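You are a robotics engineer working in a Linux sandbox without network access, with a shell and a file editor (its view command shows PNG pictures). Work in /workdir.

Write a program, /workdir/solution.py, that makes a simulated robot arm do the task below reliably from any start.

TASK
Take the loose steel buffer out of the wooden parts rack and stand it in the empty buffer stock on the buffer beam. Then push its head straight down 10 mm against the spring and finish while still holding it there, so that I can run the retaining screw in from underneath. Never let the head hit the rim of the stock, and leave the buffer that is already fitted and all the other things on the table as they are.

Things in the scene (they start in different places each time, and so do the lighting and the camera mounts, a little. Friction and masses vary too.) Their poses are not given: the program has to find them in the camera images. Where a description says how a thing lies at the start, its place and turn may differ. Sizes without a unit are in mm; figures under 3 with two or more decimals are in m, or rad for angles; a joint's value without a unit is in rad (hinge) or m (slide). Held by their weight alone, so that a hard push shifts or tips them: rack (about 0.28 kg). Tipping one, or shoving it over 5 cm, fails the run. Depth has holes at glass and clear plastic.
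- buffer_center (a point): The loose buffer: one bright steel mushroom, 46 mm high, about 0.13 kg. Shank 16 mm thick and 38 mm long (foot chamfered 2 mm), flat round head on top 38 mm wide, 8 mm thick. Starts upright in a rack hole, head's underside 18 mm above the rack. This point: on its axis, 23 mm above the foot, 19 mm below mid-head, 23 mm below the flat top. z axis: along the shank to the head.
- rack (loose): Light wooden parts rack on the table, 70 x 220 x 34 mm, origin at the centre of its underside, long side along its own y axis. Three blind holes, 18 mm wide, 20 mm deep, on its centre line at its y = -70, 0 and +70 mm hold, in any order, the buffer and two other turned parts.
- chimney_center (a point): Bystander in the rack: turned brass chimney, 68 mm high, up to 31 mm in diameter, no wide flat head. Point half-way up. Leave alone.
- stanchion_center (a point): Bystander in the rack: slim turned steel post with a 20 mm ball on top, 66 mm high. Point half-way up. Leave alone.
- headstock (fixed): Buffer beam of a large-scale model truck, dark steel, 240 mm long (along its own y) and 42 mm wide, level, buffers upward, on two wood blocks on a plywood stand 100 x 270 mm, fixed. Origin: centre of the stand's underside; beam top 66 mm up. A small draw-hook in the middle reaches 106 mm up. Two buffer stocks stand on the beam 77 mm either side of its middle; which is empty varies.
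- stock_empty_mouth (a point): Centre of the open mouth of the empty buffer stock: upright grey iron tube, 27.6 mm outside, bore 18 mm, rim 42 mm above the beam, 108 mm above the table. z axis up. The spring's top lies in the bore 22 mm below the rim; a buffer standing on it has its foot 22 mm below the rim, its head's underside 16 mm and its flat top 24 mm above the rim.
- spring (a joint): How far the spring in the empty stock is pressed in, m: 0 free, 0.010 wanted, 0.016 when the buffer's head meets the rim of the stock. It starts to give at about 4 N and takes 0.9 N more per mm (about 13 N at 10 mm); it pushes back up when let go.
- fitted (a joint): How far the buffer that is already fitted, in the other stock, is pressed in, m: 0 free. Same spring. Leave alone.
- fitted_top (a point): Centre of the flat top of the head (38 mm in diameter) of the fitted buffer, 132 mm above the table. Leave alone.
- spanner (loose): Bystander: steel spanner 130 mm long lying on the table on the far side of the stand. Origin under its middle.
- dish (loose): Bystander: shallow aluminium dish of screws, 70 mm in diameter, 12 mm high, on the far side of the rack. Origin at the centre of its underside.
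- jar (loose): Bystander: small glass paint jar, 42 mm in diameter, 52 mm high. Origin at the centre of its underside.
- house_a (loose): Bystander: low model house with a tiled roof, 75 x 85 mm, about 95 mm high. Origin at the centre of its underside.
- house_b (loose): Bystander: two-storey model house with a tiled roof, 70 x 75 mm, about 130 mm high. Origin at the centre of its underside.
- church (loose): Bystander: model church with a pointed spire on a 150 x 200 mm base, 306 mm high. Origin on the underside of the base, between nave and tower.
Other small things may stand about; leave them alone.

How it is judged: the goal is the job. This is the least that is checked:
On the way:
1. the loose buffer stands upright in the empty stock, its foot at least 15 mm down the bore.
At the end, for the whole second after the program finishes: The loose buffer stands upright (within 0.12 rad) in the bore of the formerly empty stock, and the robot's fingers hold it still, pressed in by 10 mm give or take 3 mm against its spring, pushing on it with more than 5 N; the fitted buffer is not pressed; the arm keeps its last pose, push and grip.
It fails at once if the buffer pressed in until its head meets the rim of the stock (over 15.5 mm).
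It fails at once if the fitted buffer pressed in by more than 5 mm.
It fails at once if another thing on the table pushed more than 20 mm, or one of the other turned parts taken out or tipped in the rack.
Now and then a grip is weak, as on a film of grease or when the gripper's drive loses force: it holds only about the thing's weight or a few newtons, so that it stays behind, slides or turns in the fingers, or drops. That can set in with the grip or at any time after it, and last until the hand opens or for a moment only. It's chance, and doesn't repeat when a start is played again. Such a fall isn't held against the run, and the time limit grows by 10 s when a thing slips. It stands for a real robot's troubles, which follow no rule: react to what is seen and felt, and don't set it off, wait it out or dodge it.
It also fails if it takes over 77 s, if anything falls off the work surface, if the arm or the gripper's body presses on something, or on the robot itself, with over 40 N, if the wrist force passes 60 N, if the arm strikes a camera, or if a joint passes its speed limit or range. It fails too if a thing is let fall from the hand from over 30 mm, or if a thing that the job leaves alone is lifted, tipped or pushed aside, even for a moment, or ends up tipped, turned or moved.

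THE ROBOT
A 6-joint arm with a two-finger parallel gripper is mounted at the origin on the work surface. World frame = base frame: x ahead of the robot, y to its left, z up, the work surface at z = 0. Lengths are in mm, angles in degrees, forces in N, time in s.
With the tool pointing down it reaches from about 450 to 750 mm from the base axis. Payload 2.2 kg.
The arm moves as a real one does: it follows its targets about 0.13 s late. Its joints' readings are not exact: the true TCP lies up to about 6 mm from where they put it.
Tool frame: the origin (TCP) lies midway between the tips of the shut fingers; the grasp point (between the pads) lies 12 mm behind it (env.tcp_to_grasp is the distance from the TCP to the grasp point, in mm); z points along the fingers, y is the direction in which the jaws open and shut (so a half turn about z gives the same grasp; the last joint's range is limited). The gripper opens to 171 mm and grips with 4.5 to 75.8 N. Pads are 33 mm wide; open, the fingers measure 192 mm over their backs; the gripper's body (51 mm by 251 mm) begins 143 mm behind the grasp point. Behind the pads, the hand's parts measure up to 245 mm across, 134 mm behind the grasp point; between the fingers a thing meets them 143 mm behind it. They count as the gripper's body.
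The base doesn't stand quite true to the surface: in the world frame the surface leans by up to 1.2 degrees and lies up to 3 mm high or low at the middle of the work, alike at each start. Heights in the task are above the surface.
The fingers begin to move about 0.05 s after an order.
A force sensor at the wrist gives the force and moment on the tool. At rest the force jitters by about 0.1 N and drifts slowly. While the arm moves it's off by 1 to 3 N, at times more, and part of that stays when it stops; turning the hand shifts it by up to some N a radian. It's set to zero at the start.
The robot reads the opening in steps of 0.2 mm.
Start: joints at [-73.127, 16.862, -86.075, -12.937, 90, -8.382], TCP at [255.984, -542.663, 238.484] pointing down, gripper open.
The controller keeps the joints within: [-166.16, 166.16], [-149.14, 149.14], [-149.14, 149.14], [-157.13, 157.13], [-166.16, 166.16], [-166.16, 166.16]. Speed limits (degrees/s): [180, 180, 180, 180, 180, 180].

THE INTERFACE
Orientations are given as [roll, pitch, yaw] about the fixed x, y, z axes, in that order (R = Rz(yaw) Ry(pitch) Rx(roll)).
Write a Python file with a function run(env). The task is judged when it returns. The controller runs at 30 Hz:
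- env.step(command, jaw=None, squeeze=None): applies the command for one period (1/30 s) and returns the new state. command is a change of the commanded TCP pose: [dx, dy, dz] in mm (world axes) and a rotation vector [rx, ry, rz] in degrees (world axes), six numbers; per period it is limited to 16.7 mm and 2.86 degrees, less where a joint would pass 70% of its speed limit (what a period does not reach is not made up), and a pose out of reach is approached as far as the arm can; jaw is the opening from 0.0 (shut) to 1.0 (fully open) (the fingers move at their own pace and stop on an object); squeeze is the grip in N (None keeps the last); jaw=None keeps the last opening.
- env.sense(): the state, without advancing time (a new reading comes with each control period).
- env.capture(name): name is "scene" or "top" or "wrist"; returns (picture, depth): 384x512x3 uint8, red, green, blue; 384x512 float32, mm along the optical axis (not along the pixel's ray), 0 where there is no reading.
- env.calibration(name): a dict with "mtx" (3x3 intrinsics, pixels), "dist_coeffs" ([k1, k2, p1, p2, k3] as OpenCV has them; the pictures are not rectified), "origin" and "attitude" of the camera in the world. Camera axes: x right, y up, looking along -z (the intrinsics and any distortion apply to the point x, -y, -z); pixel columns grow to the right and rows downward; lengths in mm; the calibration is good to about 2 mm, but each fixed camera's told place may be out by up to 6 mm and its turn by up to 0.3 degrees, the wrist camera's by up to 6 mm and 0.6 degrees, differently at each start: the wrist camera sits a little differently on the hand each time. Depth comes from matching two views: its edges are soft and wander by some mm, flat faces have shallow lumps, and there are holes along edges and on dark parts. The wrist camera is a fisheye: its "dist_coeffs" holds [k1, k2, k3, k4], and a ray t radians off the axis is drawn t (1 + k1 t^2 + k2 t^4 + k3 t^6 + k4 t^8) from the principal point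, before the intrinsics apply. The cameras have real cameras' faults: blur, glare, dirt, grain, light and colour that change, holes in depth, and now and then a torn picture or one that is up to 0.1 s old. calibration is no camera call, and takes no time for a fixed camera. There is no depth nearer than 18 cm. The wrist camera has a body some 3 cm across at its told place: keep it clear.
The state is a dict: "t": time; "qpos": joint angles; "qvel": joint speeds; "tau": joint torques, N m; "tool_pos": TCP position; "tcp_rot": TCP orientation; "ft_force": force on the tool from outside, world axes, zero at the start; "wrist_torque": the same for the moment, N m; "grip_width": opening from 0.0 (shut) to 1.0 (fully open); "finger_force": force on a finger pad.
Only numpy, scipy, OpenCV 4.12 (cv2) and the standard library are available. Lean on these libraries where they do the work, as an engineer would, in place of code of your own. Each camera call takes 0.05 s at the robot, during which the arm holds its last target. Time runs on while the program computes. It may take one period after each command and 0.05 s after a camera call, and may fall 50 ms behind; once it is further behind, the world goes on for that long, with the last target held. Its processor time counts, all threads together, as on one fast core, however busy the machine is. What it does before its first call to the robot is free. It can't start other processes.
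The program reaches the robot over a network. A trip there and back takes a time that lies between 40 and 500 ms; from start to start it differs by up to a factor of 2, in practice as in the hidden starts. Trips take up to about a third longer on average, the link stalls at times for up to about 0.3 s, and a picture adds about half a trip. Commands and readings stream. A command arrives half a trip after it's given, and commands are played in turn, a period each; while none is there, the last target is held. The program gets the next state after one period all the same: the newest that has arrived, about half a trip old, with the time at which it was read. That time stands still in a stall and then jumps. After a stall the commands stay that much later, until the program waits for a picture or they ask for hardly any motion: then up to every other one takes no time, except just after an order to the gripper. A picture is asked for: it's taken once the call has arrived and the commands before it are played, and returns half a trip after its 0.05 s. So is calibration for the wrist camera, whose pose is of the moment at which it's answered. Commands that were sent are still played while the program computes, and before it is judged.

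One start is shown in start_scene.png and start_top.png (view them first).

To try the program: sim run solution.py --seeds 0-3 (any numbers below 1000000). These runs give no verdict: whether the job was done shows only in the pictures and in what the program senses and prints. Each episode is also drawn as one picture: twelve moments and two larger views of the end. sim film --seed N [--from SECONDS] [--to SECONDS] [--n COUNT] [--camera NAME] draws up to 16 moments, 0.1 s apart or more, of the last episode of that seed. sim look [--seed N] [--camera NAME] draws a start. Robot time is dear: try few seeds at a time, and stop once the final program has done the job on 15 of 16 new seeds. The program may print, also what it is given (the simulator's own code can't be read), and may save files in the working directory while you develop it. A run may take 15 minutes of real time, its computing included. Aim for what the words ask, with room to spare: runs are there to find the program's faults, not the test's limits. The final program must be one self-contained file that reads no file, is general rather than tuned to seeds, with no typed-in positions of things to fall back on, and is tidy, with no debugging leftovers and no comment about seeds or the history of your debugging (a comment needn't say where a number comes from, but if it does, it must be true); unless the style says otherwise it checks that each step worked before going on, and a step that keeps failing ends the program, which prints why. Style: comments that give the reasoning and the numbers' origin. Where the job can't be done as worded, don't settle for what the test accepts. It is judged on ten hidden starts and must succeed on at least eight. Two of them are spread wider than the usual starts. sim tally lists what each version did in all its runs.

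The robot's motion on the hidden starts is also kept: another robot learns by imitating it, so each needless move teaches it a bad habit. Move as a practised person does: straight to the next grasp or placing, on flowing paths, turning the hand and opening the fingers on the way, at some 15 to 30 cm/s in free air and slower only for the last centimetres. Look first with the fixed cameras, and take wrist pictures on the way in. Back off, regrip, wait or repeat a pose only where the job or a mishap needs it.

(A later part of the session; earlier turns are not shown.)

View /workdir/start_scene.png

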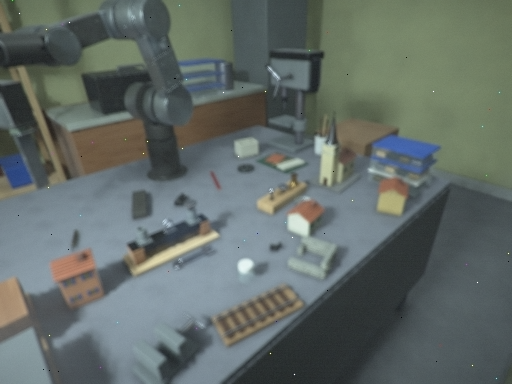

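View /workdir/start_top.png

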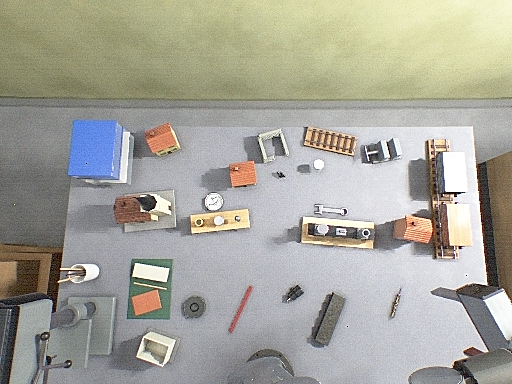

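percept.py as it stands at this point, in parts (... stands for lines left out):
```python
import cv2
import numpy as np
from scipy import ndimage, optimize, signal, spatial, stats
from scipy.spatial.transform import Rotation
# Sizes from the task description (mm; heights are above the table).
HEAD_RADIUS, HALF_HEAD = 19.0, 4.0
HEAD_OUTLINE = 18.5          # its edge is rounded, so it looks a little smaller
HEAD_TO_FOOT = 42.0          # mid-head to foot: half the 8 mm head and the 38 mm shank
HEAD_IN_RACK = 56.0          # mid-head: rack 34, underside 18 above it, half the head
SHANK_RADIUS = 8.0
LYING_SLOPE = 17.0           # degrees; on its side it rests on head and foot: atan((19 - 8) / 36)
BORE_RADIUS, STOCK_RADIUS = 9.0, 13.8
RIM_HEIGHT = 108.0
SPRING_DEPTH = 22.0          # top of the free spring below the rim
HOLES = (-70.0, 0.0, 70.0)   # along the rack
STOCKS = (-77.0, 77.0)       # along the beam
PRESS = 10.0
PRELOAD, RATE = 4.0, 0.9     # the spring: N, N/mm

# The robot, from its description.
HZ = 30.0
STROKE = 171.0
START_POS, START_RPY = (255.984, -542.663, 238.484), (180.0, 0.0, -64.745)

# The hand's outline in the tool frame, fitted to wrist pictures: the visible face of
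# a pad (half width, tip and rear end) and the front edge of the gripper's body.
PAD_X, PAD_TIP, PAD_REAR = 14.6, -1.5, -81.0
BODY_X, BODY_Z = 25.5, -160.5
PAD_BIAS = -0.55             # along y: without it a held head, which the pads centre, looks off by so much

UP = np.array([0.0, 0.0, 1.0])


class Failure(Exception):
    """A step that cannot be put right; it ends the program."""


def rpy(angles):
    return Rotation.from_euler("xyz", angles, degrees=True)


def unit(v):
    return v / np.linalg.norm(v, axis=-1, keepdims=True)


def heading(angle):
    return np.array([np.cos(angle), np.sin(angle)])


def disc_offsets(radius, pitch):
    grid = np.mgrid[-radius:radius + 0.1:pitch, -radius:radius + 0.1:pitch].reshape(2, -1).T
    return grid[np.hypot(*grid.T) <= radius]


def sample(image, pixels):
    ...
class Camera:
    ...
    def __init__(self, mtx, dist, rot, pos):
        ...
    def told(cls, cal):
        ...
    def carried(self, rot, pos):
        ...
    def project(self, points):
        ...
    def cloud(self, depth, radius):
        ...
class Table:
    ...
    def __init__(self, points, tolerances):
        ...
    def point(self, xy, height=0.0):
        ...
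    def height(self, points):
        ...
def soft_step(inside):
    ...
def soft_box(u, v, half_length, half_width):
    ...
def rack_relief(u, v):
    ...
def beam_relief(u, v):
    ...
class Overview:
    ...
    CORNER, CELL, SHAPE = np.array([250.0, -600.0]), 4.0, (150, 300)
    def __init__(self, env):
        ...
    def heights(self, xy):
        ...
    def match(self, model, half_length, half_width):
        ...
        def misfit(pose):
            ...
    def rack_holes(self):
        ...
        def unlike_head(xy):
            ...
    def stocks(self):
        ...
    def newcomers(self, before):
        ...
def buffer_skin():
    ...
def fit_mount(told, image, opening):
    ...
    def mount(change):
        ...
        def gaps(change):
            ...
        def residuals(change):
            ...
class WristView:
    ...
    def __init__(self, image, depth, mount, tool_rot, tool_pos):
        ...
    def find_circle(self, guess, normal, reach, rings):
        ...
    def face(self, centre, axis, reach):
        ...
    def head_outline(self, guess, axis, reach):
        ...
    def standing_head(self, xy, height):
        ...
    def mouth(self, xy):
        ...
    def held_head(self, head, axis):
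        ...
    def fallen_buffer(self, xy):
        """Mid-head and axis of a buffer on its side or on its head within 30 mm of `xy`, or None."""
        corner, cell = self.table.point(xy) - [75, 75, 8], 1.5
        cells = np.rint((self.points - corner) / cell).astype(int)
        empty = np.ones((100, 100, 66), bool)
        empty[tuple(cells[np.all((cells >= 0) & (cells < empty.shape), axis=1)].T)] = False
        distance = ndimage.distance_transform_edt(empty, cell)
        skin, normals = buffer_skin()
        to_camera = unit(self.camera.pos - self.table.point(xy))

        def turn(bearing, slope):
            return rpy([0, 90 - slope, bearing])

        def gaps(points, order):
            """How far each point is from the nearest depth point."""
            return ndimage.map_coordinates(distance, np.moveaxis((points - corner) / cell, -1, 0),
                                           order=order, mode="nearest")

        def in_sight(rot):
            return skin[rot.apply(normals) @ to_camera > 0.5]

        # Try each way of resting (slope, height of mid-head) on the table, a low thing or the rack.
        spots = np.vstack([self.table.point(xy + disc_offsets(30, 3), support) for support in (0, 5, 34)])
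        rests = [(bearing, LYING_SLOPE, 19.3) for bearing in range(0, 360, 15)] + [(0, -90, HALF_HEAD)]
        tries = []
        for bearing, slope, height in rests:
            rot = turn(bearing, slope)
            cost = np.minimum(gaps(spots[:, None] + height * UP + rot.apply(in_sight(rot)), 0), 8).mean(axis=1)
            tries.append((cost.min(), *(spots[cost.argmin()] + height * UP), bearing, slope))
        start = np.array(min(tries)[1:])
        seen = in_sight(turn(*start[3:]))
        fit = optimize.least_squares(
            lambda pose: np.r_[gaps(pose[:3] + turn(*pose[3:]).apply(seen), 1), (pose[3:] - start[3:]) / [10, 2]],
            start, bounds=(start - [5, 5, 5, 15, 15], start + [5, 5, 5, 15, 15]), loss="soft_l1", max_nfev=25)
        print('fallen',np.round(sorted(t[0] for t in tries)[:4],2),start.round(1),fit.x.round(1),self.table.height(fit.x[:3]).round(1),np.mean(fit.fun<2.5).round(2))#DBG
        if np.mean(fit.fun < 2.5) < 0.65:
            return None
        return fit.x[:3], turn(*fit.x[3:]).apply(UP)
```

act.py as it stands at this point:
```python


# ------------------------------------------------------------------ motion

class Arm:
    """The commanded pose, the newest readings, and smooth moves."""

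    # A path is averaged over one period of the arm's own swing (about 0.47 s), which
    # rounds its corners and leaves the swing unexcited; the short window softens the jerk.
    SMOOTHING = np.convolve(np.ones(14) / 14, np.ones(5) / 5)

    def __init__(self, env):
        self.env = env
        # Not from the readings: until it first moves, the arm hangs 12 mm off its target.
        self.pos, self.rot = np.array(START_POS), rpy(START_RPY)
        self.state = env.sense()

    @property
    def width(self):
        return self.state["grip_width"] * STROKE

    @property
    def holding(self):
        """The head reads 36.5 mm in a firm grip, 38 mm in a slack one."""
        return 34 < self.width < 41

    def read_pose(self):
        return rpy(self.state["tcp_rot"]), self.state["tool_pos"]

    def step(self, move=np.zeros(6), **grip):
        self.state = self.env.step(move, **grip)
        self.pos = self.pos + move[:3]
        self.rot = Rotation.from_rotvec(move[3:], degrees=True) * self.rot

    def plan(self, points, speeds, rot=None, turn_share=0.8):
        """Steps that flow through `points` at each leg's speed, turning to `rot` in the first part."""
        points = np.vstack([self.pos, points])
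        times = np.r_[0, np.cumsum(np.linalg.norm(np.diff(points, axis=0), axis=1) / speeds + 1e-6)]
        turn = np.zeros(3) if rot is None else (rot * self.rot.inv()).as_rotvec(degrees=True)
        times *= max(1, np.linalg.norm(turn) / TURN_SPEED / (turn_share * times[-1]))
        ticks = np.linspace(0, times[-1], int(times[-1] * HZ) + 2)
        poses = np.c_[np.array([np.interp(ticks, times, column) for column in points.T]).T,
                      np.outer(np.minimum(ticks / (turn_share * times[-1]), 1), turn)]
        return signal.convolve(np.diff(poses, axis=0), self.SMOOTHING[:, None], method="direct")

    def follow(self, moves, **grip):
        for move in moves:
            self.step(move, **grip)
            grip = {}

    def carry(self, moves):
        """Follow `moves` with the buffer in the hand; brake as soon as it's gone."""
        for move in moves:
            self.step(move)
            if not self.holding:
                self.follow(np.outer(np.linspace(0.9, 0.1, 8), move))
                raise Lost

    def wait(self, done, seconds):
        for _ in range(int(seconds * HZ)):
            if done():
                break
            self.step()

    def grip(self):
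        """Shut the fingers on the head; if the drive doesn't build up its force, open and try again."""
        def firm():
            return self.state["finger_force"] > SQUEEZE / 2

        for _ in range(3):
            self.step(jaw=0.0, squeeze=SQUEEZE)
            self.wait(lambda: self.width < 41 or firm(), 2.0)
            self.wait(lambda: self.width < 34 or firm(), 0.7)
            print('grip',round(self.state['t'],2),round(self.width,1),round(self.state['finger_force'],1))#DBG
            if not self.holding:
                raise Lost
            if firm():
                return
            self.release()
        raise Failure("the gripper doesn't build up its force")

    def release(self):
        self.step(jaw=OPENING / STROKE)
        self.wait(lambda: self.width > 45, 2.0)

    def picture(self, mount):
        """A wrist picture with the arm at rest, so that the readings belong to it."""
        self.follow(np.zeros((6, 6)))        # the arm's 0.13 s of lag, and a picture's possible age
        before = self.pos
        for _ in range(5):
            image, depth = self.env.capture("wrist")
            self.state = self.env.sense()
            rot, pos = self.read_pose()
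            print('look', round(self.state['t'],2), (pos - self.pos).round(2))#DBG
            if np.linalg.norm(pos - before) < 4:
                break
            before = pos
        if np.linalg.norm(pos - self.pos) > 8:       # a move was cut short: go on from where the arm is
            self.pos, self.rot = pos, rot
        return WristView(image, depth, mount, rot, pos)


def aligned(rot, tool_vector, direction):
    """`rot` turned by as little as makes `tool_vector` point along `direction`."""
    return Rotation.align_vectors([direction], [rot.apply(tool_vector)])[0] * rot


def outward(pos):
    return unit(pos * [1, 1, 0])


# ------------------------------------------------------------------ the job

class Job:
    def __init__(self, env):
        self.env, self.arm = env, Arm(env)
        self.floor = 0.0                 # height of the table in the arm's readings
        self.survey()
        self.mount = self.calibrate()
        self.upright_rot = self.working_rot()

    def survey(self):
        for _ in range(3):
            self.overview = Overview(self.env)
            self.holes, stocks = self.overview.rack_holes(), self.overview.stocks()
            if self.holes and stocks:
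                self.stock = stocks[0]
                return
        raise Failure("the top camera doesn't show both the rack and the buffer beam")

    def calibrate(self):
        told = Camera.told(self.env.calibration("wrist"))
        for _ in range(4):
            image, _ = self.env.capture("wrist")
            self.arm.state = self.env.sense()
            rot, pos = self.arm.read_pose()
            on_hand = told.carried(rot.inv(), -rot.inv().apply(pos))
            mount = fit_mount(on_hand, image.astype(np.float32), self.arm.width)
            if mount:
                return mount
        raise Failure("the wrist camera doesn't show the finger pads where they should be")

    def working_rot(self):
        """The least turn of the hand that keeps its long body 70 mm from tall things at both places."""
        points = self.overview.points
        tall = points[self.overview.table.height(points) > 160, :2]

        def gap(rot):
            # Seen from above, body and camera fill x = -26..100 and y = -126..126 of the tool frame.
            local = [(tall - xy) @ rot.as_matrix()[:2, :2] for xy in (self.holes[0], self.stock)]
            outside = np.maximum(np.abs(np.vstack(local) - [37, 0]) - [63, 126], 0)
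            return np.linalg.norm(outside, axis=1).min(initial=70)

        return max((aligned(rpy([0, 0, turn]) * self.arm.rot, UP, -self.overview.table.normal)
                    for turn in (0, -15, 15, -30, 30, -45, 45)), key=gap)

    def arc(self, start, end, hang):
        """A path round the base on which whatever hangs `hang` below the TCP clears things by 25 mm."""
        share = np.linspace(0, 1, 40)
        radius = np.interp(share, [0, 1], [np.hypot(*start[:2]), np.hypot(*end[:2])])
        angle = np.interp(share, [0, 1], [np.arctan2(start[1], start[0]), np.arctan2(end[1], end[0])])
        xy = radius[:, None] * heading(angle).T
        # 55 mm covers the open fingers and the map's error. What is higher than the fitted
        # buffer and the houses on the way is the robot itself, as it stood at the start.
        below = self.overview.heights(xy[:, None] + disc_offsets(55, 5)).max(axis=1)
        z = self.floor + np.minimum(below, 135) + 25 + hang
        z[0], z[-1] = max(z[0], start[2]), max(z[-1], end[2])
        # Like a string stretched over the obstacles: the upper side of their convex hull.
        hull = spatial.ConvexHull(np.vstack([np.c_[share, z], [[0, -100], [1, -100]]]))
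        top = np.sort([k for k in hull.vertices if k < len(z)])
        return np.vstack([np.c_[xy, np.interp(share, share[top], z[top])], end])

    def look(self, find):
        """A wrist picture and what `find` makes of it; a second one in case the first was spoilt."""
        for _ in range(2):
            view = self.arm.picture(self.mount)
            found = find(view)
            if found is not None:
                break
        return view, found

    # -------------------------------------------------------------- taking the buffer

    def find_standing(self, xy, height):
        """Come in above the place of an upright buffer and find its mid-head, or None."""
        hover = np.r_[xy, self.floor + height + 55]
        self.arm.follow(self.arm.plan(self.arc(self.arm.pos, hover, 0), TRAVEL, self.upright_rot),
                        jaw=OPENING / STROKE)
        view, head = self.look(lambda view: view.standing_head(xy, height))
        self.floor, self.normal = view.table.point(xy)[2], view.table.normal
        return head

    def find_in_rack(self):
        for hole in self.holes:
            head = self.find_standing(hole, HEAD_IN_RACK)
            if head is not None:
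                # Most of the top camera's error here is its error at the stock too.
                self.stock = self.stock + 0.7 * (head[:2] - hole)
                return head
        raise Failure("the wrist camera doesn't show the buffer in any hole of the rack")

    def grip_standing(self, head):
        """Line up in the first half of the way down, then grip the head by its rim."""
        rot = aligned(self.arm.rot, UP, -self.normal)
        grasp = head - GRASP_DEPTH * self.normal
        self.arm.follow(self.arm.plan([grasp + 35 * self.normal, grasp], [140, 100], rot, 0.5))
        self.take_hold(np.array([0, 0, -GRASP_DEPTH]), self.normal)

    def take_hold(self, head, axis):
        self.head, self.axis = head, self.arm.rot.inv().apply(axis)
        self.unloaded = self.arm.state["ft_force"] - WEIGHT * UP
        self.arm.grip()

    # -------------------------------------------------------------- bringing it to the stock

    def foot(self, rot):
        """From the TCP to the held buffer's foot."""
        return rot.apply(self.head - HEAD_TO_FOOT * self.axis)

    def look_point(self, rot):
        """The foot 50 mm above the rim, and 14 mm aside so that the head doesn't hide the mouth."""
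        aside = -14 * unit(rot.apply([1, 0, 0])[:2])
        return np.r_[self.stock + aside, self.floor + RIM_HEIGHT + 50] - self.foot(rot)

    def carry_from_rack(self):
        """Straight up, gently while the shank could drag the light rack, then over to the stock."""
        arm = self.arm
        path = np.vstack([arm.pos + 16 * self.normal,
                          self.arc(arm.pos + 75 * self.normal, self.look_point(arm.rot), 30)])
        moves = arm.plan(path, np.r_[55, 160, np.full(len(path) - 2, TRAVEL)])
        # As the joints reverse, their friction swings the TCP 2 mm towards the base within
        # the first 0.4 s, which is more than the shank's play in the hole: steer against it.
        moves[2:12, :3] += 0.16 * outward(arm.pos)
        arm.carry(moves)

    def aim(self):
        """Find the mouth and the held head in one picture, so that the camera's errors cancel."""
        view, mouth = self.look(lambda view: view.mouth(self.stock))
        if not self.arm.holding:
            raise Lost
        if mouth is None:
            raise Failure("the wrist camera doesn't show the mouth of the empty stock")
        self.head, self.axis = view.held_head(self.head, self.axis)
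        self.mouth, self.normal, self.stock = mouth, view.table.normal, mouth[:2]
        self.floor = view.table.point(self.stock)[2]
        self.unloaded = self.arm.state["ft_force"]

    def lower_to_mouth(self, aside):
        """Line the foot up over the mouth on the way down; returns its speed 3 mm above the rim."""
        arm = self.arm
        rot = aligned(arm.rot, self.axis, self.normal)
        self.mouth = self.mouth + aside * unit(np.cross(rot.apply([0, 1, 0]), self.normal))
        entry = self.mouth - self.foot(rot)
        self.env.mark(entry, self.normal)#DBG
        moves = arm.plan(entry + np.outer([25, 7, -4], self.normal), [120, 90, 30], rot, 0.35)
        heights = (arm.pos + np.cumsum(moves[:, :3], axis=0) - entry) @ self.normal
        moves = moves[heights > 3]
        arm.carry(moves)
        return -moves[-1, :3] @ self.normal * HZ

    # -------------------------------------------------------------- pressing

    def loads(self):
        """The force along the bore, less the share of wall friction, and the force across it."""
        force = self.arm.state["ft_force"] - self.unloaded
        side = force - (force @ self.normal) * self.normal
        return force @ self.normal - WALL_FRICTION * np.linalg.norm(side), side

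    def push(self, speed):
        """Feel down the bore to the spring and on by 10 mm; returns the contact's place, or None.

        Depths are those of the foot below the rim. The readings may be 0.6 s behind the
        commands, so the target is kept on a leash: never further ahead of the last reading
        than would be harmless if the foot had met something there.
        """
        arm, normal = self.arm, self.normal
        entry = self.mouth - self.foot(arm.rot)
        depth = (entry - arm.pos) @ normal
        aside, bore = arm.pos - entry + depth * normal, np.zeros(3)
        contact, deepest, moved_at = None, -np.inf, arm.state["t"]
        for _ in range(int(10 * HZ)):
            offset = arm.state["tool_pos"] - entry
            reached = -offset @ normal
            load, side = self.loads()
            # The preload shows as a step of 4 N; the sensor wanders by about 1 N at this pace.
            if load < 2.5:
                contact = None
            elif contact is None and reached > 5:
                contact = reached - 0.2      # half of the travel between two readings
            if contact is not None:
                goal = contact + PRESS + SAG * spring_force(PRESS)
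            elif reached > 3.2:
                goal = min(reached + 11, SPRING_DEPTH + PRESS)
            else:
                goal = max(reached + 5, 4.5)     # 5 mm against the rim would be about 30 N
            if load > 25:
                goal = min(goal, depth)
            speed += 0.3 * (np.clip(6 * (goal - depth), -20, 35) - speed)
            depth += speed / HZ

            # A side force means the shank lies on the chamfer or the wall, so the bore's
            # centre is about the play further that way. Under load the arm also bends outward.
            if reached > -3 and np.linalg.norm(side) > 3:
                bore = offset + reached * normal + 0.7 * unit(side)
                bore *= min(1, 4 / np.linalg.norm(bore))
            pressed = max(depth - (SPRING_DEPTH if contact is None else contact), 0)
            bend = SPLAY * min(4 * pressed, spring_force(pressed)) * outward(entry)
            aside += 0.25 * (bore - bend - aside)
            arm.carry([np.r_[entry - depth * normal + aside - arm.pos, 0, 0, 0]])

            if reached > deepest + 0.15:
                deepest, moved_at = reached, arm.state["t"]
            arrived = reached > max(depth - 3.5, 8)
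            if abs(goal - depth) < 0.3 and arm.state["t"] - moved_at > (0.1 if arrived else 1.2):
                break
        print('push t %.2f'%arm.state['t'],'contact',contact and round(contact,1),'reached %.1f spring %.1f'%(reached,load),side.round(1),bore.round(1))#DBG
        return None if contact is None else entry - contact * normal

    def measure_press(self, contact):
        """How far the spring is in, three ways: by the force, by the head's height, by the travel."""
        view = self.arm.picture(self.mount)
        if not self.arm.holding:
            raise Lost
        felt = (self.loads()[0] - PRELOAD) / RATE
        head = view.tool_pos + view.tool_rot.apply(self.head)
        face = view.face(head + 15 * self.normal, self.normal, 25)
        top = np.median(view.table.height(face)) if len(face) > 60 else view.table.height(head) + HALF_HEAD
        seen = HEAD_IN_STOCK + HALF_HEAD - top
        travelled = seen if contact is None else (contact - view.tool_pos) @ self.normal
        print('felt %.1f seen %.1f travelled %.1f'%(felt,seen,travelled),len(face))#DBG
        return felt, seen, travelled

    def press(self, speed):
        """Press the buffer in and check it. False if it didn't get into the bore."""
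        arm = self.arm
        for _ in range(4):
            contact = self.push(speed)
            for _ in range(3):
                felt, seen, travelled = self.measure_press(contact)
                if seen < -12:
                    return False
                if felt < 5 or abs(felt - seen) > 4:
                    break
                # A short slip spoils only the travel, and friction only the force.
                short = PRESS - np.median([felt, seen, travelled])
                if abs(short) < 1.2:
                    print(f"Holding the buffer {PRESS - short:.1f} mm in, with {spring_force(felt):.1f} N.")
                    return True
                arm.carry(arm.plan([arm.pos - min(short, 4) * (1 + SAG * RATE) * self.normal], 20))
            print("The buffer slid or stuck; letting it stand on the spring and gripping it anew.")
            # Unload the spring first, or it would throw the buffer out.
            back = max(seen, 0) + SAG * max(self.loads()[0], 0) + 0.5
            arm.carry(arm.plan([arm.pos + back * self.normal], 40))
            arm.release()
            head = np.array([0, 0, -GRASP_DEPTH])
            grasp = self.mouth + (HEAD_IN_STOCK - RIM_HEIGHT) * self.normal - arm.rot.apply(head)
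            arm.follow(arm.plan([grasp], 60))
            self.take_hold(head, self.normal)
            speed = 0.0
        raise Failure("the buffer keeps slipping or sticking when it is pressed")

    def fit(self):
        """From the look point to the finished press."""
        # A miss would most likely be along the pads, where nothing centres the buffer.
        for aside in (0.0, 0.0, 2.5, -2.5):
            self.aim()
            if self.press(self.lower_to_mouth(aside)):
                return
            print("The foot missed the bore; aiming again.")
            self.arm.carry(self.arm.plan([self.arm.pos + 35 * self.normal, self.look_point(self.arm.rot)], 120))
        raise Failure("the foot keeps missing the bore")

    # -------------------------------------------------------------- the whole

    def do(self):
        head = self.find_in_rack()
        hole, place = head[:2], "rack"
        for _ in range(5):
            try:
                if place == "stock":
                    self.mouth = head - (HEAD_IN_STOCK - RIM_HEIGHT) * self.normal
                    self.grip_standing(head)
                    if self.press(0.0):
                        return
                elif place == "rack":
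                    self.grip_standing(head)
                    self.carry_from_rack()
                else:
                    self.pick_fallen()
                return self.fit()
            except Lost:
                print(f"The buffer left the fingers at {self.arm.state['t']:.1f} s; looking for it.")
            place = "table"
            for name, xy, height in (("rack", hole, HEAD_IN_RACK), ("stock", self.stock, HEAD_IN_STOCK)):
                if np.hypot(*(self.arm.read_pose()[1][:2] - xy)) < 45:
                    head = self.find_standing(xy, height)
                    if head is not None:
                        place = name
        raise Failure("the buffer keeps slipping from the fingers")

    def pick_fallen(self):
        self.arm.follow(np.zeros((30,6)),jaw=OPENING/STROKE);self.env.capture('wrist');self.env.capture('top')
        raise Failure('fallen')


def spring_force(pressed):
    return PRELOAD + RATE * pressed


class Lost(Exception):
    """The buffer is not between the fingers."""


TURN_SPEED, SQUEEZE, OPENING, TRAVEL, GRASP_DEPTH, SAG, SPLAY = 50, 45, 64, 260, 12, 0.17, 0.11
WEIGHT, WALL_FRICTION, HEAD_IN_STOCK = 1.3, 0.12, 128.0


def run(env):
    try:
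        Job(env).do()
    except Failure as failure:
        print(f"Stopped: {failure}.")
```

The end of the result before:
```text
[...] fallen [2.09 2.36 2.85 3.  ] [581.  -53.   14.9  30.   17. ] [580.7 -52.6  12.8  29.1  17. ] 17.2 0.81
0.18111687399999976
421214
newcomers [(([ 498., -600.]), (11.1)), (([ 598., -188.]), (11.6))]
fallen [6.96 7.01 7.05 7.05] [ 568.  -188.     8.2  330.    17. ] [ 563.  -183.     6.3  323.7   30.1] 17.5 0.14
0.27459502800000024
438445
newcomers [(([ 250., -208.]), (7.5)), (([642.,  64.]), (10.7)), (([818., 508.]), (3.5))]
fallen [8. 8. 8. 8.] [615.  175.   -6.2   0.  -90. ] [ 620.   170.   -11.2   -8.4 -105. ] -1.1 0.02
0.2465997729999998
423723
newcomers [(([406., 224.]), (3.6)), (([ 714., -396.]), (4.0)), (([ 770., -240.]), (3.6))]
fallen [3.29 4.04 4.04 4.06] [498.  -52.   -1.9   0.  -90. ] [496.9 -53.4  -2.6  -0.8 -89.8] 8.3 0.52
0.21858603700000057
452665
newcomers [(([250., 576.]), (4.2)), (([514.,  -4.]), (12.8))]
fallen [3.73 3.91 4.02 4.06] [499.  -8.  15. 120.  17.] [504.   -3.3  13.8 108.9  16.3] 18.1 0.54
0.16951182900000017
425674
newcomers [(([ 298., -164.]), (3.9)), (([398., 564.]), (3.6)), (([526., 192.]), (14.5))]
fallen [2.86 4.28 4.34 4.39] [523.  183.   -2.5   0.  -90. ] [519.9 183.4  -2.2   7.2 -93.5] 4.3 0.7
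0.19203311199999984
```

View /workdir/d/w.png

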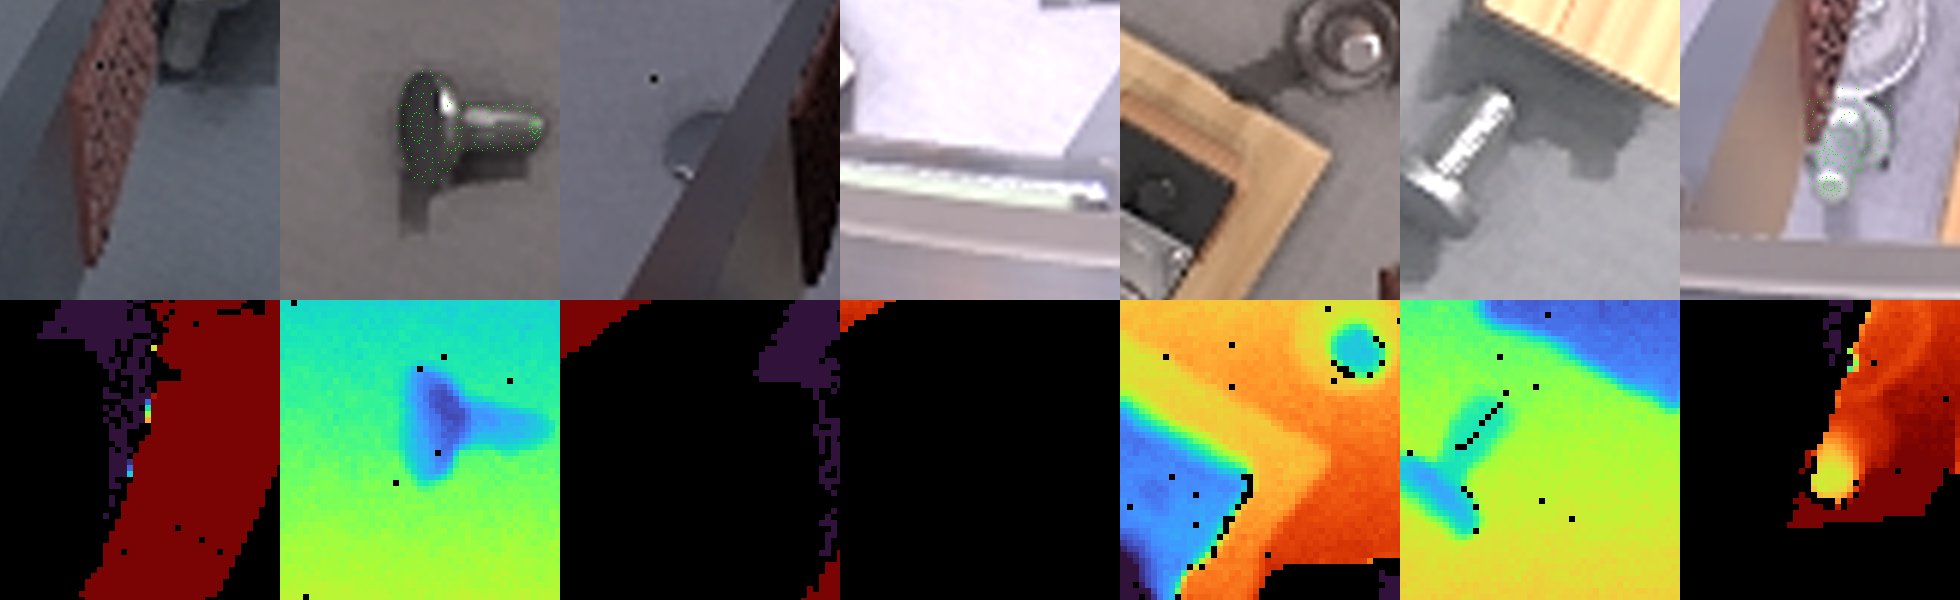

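```bash
cd /workdir; python3 - <<'E'
s=open('percept.py').read()
head='''"""Fit the loose buffer into the empty stock and hold it 10 mm in against its spring.

The top camera finds the rack and the beam to about 1 cm. The wrist camera, calibrated
on the hand's own outline, finds the head on the way in, and later the mouth of the stock
together with the held head. The buffer stays in the one grip by the rim of its head; the
bore and the spring are followed by force, and the press is checked by force, sight and
travel. A buffer that slips is gripped anew, from wherever it has come to rest.

Lengths are in mm, forces in N, angles in degrees unless they go into numpy.
"""
'''
s=head+s
s=s.replace('''BORE_RADIUS, STOCK''','''WEIGHT = 1.3                 # N, of 0.13 kg
BORE_RADIUS, STOCK''').replace('''SPRING_DEPTH = 22.0 ''','''HEAD_IN_STOCK = 128.0        # mid-head on the free spring: underside 16 above the rim, half the head
SPRING_DEPTH = 22.0 ''')
s=s.replace('''
# The hand's outline''','''
# The arm's links, fitted to its joint and TCP readings: shoulder height, upper arm, forearm,
# joint 4 to the wrist, the wrist's sideways offset, wrist to TCP.
SHOULDER, UPPER_ARM, FOREARM, WRIST_LINK, WRIST_OFFSET, TOOL_LENGTH = 319.2, 314.7, 287.2, 222.4, 87.4, 317.6

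# How the TCP gives way under a downward push, measured on the spring (mm/N): up, and outward.
SAG, SPLAY = 0.17, 0.11
WALL_FRICTION = 0.12         # drag along the bore per N of side force, measured there too

# The hand's outline''')
s=s.replace('''UP = np.array([0.0, 0.0, 1.0])
''','''TRAVEL, TURN_SPEED = 260.0, 65.0     # mm/s and degrees/s in free air
OPENING = 64.0               # 13 mm either side of the head, still 14 mm clear of the rack's other parts
SQUEEZE = 45.0               # over three times the 13 N that the pads' friction has to pass on
GRASP_DEPTH = 17.0           # mid-head behind the fingertips: as much pad as the rack allows, 5 mm to spare

UP = np.array([0.0, 0.0, 1.0])
''')
s=s.replace('''def rpy(angles):''','''class Lost(Exception):
    """The buffer is not between the fingers."""


def spring_force(pressed):
    return PRELOAD + RATE * pressed


def rpy(angles):''')
s=s.replace('''def disc_offsets(''','''def outward(pos):
    return unit(pos * [1, 1, 0])


def bearing(v):
    return np.degrees(np.arctan2(v[1], v[0]))


def wrapped(angle):
    return (angle + 180) % 360 - 180


def aligned(rot, tool_vector, direction):
    """`rot` turned by as little as makes `tool_vector` point along `direction`."""
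    return Rotation.align_vectors([direction], [rot.apply(tool_vector)])[0] * rot


def disc_offsets(''')
s=s.replace("disc_offsets(30, 3), support","disc_offsets(36, 3), support").replace("within 30 mm of `xy`","within 36 mm of `xy`").replace("[75, 75, 8], 1.5","[81, 81, 8], 1.5").replace("(100, 100, 66)","(108, 108, 66)")
s=s.replace("def turn(bearing, slope)","def turn(yaw, slope)").replace("90 - slope, bearing])","90 - slope, yaw])").replace("[(bearing, LYING_SLOPE, 19.3) for bearing in","[(yaw, LYING_SLOPE, LYING_HEIGHT) for yaw in").replace("for bearing, slope, height in rests","for yaw, slope, height in rests").replace("rot = turn(bearing, slope)","rot = turn(yaw, slope)").replace("UP), bearing, slope))","UP), yaw, slope))")
s=s.replace("WEIGHT = 1.3","LYING_HEIGHT = 19.3          # of mid-head then: 19 cos 17 + 4 sin 17\nWEIGHT = 1.3")
s=s.replace('''        if np.mean(fit.fun < 2.5) < 0.65:
            return None
        return fit.x[:3], turn(*fit.x[3:]).apply(UP)
''','''        if np.mean(fit.fun < 2.5) < 0.6:
            return None
        # The depth rounds off the thin head and so places it low: what it rests on is the better guide.
        return np.r_[fit.x[:2], max(fit.x[2], start[2])], turn(*fit.x[3:]).apply(UP)
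''')
open('percept.py','w').write(s)

s=open('act.py').read()
s=s.replace('''class Arm:
''','''def wrist_link(pos, rot):
    """Both ends of the link from joint 4 to the wrist; None if the pose is near the joints' limits."""
    x, _, z = rot.as_matrix().T
    wrist = pos - TOOL_LENGTH * z
    q1 = np.arctan2(wrist[1], wrist[0]) - np.arcsin(min(1, WRIST_OFFSET / np.hypot(*wrist[:2])))
    ahead, left = np.r_[heading(q1), 0], np.r_[heading(q1 + np.pi / 2), 0]
    link = unit(np.cross(z, left))
    joint4 = wrist - WRIST_LINK * link
    r, h = joint4 @ ahead, joint4[2] - SHOULDER
    bend = np.arccos(np.clip((r * r + h * h - UPPER_ARM ** 2 - FOREARM ** 2) / (2 * UPPER_ARM * FOREARM), -1, 1))
    forearm = np.arctan2(r, h) + np.arctan2(UPPER_ARM * np.sin(bend), FOREARM + UPPER_ARM * np.cos(bend))
    q3, q4, q5_off, q6 = np.degrees([bend, np.arctan2(link @ ahead, link[2]) - forearm, np.arcsin(z @ left),
                                     np.arctan2(x @ np.cross(z, link), x @ link)])
    fine = 30 < q3 < 147 and abs(q4) < 110 and abs(q5_off) < 52 and abs(q6) < 161 and r > 100 and joint4[2] > 190
    return (joint4, wrist) if fine else None


def euler(pos, rot):
    """Roll, pitch and yaw, numbered so that going from one set to another never takes joint 6 through its gap."""
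    roll, pitch, yaw = rot.as_euler("xyz", degrees=True)
    base = bearing(pos - TOOL_LENGTH * rot.apply(UP)) - 9        # joint 1 trails the wrist by about 9 degrees
    return np.array([roll % 360, pitch, base + wrapped(yaw - base)])


class Arm:
''')
s=s.replace('''        self.state = env.sense()

    @property
    def width''','''        self.state = env.sense()
        self.gauge = 2 * HEAD_RADIUS     # thickness of what the fingers were last shut on

    @property
    def width''')
s=s.replace('''        """The head reads 36.5 mm in a firm grip, 38 mm in a slack one."""
        return 34 < self.width < 41''','''        """A firm grip reads 1.5 mm less than the part is thick."""
        return self.gauge - 4 < self.width < self.gauge + 3''')
a=s.index("    def plan(");b=s.index("    def follow(")
s=s[:a]+'''    def plan(self, points, speeds, rot=None, turning=(0, -1)):
        """Steps that flow through `points` at each leg's speed.

        The hand turns to `rot` between the two points numbered in `turning` (0 is where it is now).
        """
        points = np.vstack([self.pos, points])
        start = euler(self.pos, self.rot)
        end = euler(points[-1], self.rot if rot is None else rot)
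        legs = np.linalg.norm(np.diff(points, axis=0), axis=1) / speeds + 1e-6
        first, last = (k % len(points) for k in turning)
        legs[first:last] *= max(1, np.linalg.norm(end - start) / TURN_SPEED / legs[first:last].sum())
        times = np.r_[0, np.cumsum(legs)]
        ticks = np.linspace(0, times[-1], int(times[-1] * HZ) + 2)
        poses = np.c_[np.array([np.interp(ticks, times, column) for column in points.T]).T,
                      np.outer(np.interp(ticks, times[[first, last]], [0, 1]), end - start)]
        steps = signal.convolve(np.diff(poses, axis=0), self.SMOOTHING[:, None], method="direct")
        rots = rpy(np.cumsum(np.vstack([start, steps[:, 3:]]), axis=0))
        return np.c_[steps[:, :3], (rots[1:] * rots[:-1].inv()).as_rotvec(degrees=True)]

    def poses(self, moves):
        """Every sixth of the poses that `moves` lead through."""
        pos, rot = self.pos, self.rot
        for k in range(0, len(moves), 6):
            move = moves[k:k + 6].sum(axis=0)
            pos, rot = pos + move[:3], Rotation.from_rotvec(move[3:], degrees=True) * rot
            yield pos, rot

'''+s[b:]
s=s.replace('''    def grip(self):
        """Shut the fingers on the head;''','''    def grip(self, gauge):
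        """Shut the fingers on the buffer;''').replace('''        for _ in range(3):
            self.step(jaw=0.0''','''        self.gauge = gauge
        for _ in range(3):
            self.step(jaw=0.0''').replace("self.width < 41 or firm()","self.width < gauge + 3 or firm()").replace("self.width < 34 or firm()","self.width < gauge - 4 or firm()")
s=s.replace('''        self.step(jaw=OPENING / STROKE)
        self.wait(lambda: self.width > 45, 2.0)''','''        self.step(jaw=(self.gauge + 18) / STROKE)
        self.wait(lambda: self.width > self.gauge + 8, 2.0)''')
a=s.index("def aligned(");b=s.index("# ------------------------------------------------------------------ the job")
s=s[:a]+s[b:]
s=s.replace("TRAVEL, self.upright_rot),","TRAVEL, self.upright_rot, (0, -2)),").replace("[140, 100], rot, 0.5)","[140, 100], rot, (0, 1))").replace("[120, 90, 30], rot, 0.35)","[120, 90, 30], rot, (0, 1))")
s=s.replace('''        self.take_hold(np.array([0, 0, -GRASP_DEPTH]), self.normal)

    def take_hold(self, head, axis):
        self.head, self.axis = head, self.arm.rot.inv().apply(axis)
        self.unloaded = self.arm.state["ft_force"] - WEIGHT * UP
        self.arm.grip()''','''        self.take_hold(head, self.normal)

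    def take_hold(self, head, axis, gauge=2 * HEAD_RADIUS):
        """Grip, and note the buffer's mid-head and axis (foot to head) in the tool frame."""
        self.head, self.axis = self.arm.rot.inv().apply([head - self.arm.pos, axis])
        self.unloaded = self.arm.state["ft_force"] - WEIGHT * UP
        self.arm.grip(gauge)''')
s=s.replace('''            head = np.array([0, 0, -GRASP_DEPTH])
            grasp = self.mouth + (HEAD_IN_STOCK - RIM_HEIGHT) * self.normal - arm.rot.apply(head)
            arm.follow(arm.plan([grasp], 60))''','''            head = self.mouth + (HEAD_IN_STOCK - RIM_HEIGHT) * self.normal
            arm.follow(arm.plan([head + GRASP_DEPTH * arm.rot.apply(UP)], 60))''')
a=s.index("    def look_point(");b=s.index("    def carry_from_rack")
s=s[:a]+'''    def look_point(self, rot):
        """The TCP's place with the foot 50 mm above the rim and the mouth in view past the head."""
        # The head's shadow on the rim's level is 27 mm in radius; 48 mm leave room for the stock and an error.
        sight = rot.apply(self.mount.pos - self.head)
        aside = max(48 - (50 + HEAD_TO_FOOT) * np.hypot(*sight[:2]) / sight[2], 0)
        return np.r_[self.stock - aside * unit(sight[:2]), self.floor + RIM_HEIGHT + 50] - self.foot(rot)

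'''+s[b:]
s=s.replace("self.look_point(arm.rot), 30)])","self.look_point(arm.rot), -self.foot(arm.rot)[2])])")
a=s.index("    # -------------------------------------------------------------- the whole")
s=s[:a]+'''    # -------------------------------------------------------------- after a fall
    # A hand with its jaws level is rpy([180, tilt, yaw]): with a positive tilt it leans
    # towards its camera. Tilting it turns the held buffer about the jaws' axis.

    def free(self, pos, rot):
        """Whether the arm can hold this pose with hand and wrist well clear of what the top camera saw."""
        link = wrist_link(pos, rot)
        if link is None:
            return False
        x, y, z = rot.inv().apply(self.obstacles - pos).T
        fingers = (np.abs(x) < 28) & (np.abs(y) < 52) & (z < -60)
        body = (x > -50) & (x < 50) & (np.abs(y) < 150) & (z < -130)
        camera = (x > 0) & (x < 125) & (np.abs(y) < 45) & (z < -190)
        near_link = spatial.distance.cdist(self.obstacles, np.linspace(*link, 5)).min(axis=1) < 90
        return np.sum((fingers | body | camera) & (z > -380) | near_link) < 3

    def route(self, pos, rot, approach, hang):
        """Steps up, over and in along `approach` to a pose, turning while high; None if not free."""
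        if not self.free(pos, rot):
            return None
        lifted = np.r_[self.arm.pos[:2], max(self.arm.pos[2], self.floor + 110)]
        over = self.arc(lifted, pos - 70 * approach, hang)
        speeds = np.r_[150, np.full(len(over) - 1, TRAVEL), 130, 50]
        moves = self.arm.plan(np.vstack([over, pos - 12 * approach, pos]), speeds, rot, (1, -3))
        return moves if all(self.free(*pose) for pose in self.arm.poses(moves)) else None

    def yaws(self):
        """Yaws all round, the nearest to the hand's own first."""
        now = euler(self.arm.pos, self.arm.rot)[2]
        return [now + turn for turn in sorted(range(-165, 181, 15), key=abs)]

    def find_fallen(self, near):
        """A wrist view of the fallen buffer, and its mid-head and axis."""
        arm = self.arm
        if near is None:
            # From the start pose the top camera sees the table as it did then, but for the buffer.
            arm.follow(arm.plan(self.arc(arm.pos, np.array(START_POS), 20), TRAVEL, rpy(START_RPY)),
                       jaw=2 * OPENING / STROKE)
            arm.follow(np.zeros((6, 6)))
            places = Overview(self.env).newcomers(self.overview)
        else:
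            places = [near]
        for xy in places:
            # The camera nearly straight above it, and the fingers wide apart, out of the picture.
            rot = self.upright_rot
            hover = np.r_[xy - 45 * unit(rot.apply([1, 0, 0])[:2]), self.floor + 110]
            moves = self.route(hover, rot, -0.1 * UP, 0) if self.overview.heights(
                hover[:2] + disc_offsets(55, 5)).max() < 85 else None
            moves = self.route(hover + 55 * UP, rot, -0.1 * UP, 0) if moves is None else moves
            if moves is None:
                continue
            arm.follow(moves, jaw=OPENING / STROKE)
            view, pose = self.look(lambda view: view.fallen_buffer(xy))
            if pose is not None:
                return view, *pose
        raise Failure("the buffer has fallen where it can't be seen or reached")

    def grip_fallen(self, view, head, axis):
        """Take the fallen buffer by the first grip that fits; True if it can go to the stock in that grip.

        On its side it needs a quarter turn less 17 degrees. The hand takes it leaning towards
        the head and makes the rest of the turn by leaning the other way at the stock. Failing
        that, or if it stands on its head, any grip will do to lay it down better.
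        """
        yaw = bearing(axis)
        # Tilt, yaw, the place along the buffer (0 is the head), and that place along the pads' width.
        if axis[2] > -0.5:
            grips = [(tilt, yaw, 0, 7) for tilt in (40, 30)]
            grips += [(0, yaw + half, along, shift) for along, shift in ((0, 0), (0, 8), (0, -8), (26, 0))
                      for half in (0, 180)]
        else:
            grips = [(tilt, yaw, 28, 0) for tilt in (30, 18) for yaw in self.yaws()]
        heights = view.table.height(view.points)
        offsets = view.points - head
        own = (np.linalg.norm(np.cross(offsets, axis), axis=1) < 24) & (np.abs(offsets @ axis + 19) < 29)
        others = view.points[(heights > 3) & (heights < 100) & ~own]
        for tilt, yaw, along, shift in grips:
            rot, spot = rpy([180, tilt, yaw]), head - along * axis
            gauge = 2 * (SHANK_RADIUS if along else HEAD_RADIUS)
            # As deep as keeps the pads' lower corner (16.5 mm from their middle) 4 mm above the table.
            room = view.table.height(spot) - 4 - (16.5 - shift) * np.sin(np.radians(tilt))
            pos = spot + rot.apply([-shift, 0, min(14, room / np.cos(np.radians(tilt)))])
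            x, y, z = rot.inv().apply(others - pos).T
            struck = (np.abs(x) < 19) & (np.abs(y) > gauge / 2 - 2) & (np.abs(y) < gauge / 2 + 23) & (z < 2)
            moves = self.route(pos, rot, rot.apply(UP), 15) if struck.sum() < 4 else None
            print('grip try',tilt,round(yaw),along,shift,struck.sum(),wrist_link(pos,rot) is not None,self.free(pos,rot),moves is not None)#DBG
            if moves is not None:
                self.arm.follow(moves, jaw=(gauge + 18) / STROKE)
                self.take_hold(head, axis, gauge)
                self.head[1] = self.axis[1] = 0.0       # shutting the fingers has squared it up
                return tilt > 0 and along == 0
        raise Failure("there is no room for the fingers around the fallen buffer")

    def held_slope(self):
        """The slope of the buffer's axis, towards the camera's side, if the hand were upright."""
        return np.degrees(np.arctan2(-self.axis[2], self.axis[0]))

    def lay_down(self, table):
        """Lay the buffer on clear table, turned so that a leaning hand can take it; returns the place."""
        slope = self.held_slope()
        # On its head it tips over by itself beyond 53 degrees (its centre of mass is 14.5 mm up): give it 64.
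        tilt = slope + 26 if slope < -30 else 0
        away = 180 if abs(slope) > 90 and tilt == 0 else 0
        spots = np.mgrid[440:621:30, -300:301:30].reshape(2, -1).T.astype(float)
        spots = spots[self.overview.heights(spots[:, None] + disc_offsets(65, 5)).max(axis=1) < 13]
        for xy in sorted(spots, key=lambda xy: np.linalg.norm(xy - self.arm.pos[:2])):
            head = table.point(xy, LYING_HEIGHT + 2)
            for yaw in self.yaws():
                # With 20 degrees to spare for the next grip, in case it rolls.
                if all(self.free(head, rpy([180, 40, yaw + away + roll])) for roll in (0, -20, 20)):
                    rot = rpy([180, tilt, yaw])
                    moves = self.route(head - rot.apply(self.head), rot, -UP, 35)
                    if moves is not None:
                        print('lay',xy,round(yaw),round(tilt),round(self.arm.state['t'],1))#DBG
                        self.arm.carry(moves)
                        self.arm.release()
                        return xy
        raise Failure("there is no clear place to lay the buffer down")

    def fetch_fallen(self):
        """Bring a fallen buffer, upright, to the look point above the stock."""
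        points = self.overview.points[::2]
        heights = self.overview.table.height(points)
        self.obstacles = np.c_[points[:, :2], heights + self.floor][heights > 30]
        place = None
        for _ in range(3):
            view, head, axis = self.find_fallen(place)
            if self.grip_fallen(view, head, axis):
                break
            place = self.lay_down(view.table)
        else:
            raise Failure("the buffer won't lie so that it can be stood up")
        for yaw in self.yaws():
            rot = rpy([180, self.held_slope() - 90, yaw])
            look = self.look_point(rot)
            # Also free once the foot has gone the 50 mm to the rim and 32 mm into the bore.
            moves = self.route(look, rot, -0.1 * UP, 40) if self.free(look - 82 * UP, rot) else None
            if moves is not None:
                return self.arm.carry(moves)
        raise Failure("the leaning hand can't reach the stock")

    # -------------------------------------------------------------- the whole

    def do(self):
        head = self.find_in_rack()
        hole, place = head[:2], "rack"
        for _ in range(5):
            try:
                if place == "rack":
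                    self.grip_standing(head)
                    self.carry_from_rack()
                elif place == "table":
                    self.fetch_fallen()
                else:
                    self.mouth = head - (HEAD_IN_STOCK - RIM_HEIGHT) * self.normal
                    self.grip_standing(head)
                    if self.press(0.0):
                        return
                return self.fit()
            except Lost:
                print(f"The buffer left the fingers at {self.arm.state['t']:.1f} s; looking for it.")
            # Lost right over the hole or the bore, it has most likely stayed in it or dropped into it.
            lost_at, place = self.arm.read_pose()[1][:2], "table"
            for name, xy, height in (("rack", hole, HEAD_IN_RACK), ("stock", self.stock, HEAD_IN_STOCK)):
                if np.linalg.norm(lost_at - xy) < 45:
                    head = self.find_standing(xy, height)
                    place = "table" if head is None else name
        raise Failure("the buffer keeps slipping from the fingers")


def run(env):
    try:
        Job(env).do()
    except Failure as failure:
        print(f"Stopped: {failure}.")
'''
open('act.py','w').write(s)
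E
cat > t5.py <<'E'
exec(open('percept.py').read()+open('act.py').read())
import pickle
L=pickle.load(open('d/r_451243.pkl','rb'))
for e in L[::60]:
    if e[0]=='step': s=e[3];print(s['qpos'].round(), wrist_link(s['tool_pos'],rpy(s['tcp_rot'])) is not None, euler(s['tool_pos'],rpy(s['tcp_rot'])).round())
for r in (380,420,480,540,600,660,720):
  for t,z in ((0,10),(0,110),(40,10),(30,10),(-38,20),(-50,20),(-33,190),(-33,100)):
    print(r,t,z,''.join('#' if wrist_link(np.array([r,0,z]),rpy([180,t,y])) else '.' for y in range(-180,180,10)))
E
python3 t5.py
```

```text
[-43.  15. -98. -23.  91.  21.] True [181.   0. -65.]
[   8.   16. -114.  -42.   90.   73.] True [182.  -0. -65.]
[  17.   26. -122.  -59.   90.   82.] True [181.  -0. -65.]
[  10.   15. -114.  -40.   90.   75.] True [181.  -1. -65.]
[-23.  25. -87. -23.  90.  41.] True [181.  -0. -65.]
[-25.  31. -92. -33.  90.  40.] True [181.  -0. -65.]
380 0 10 ....................................
380 0 110 .################################...
380 40 10 ........#####################.......
380 30 10 .........###################........
380 -38 20 ...#######................######....
380 -50 20 ....#######..............#####......
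380 -33 190 ..##########.............#######....
380 -33 100 ..########................######....
420 0 10 .################################...
420 0 110 .################################...
420 40 10 .......#######################......
420 30 10 ........######################......
420 -38 20 ...#########.............#######....
420 -50 20 ....########.............######.....
420 -33 190 ..##########............########....
420 -33 100 ..#########..............#######....
480 0 10 .#################################..
480 0 110 .#################################..
480 40 10 ......########################......
480 30 10 .....#########################......
480 -38 20 ...#########............########....
480 -50 20 ....########............#######.....
480 -33 190 ..############.........#########....
480 -33 100 ..###########...........########....
540 0 10 .#################################..
540 0 110 .#################################..
540 40 10 .....##########################.....
540 30 10 .....##########################.....
540 -38 20 ...##########..........#########....
540 -50 20 .....#######...........########.....
540 -33 190 ...###############..#############...
540 -33 100 ...###########........###########...
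600 0 10 ..################################..
600 0 110 ..################################..
600 40 10 .....#########........#########.....
600 30 10 ....############################....
600 -38 20 ....#########..........##########...
600 -50 20 ......######...........#######......
600 -33 190 .....###########################....
600 -33 100 ...############......############...
660 0 10 ..################################..
660 0 110 ..################################..
660 40 10 .....#######............######......
660 30 10 ..############.........##########...
660 -38 20 ......#######.........########......
660 -50 20 ........####............#####.......
660 -33 190 .......#######################......
660 -33 100 ......###########..############.....
720 0 10 ..################################..
720 0 110 ..################################..
720 40 10 .....######...............####......
720 30 10 ...#########.............########...
720 -38 20 ........#####.........#######.......
720 -50 20 .........##.............####........
720 -33 190 ........####################........
720 -33 100 ........#####################.......
```

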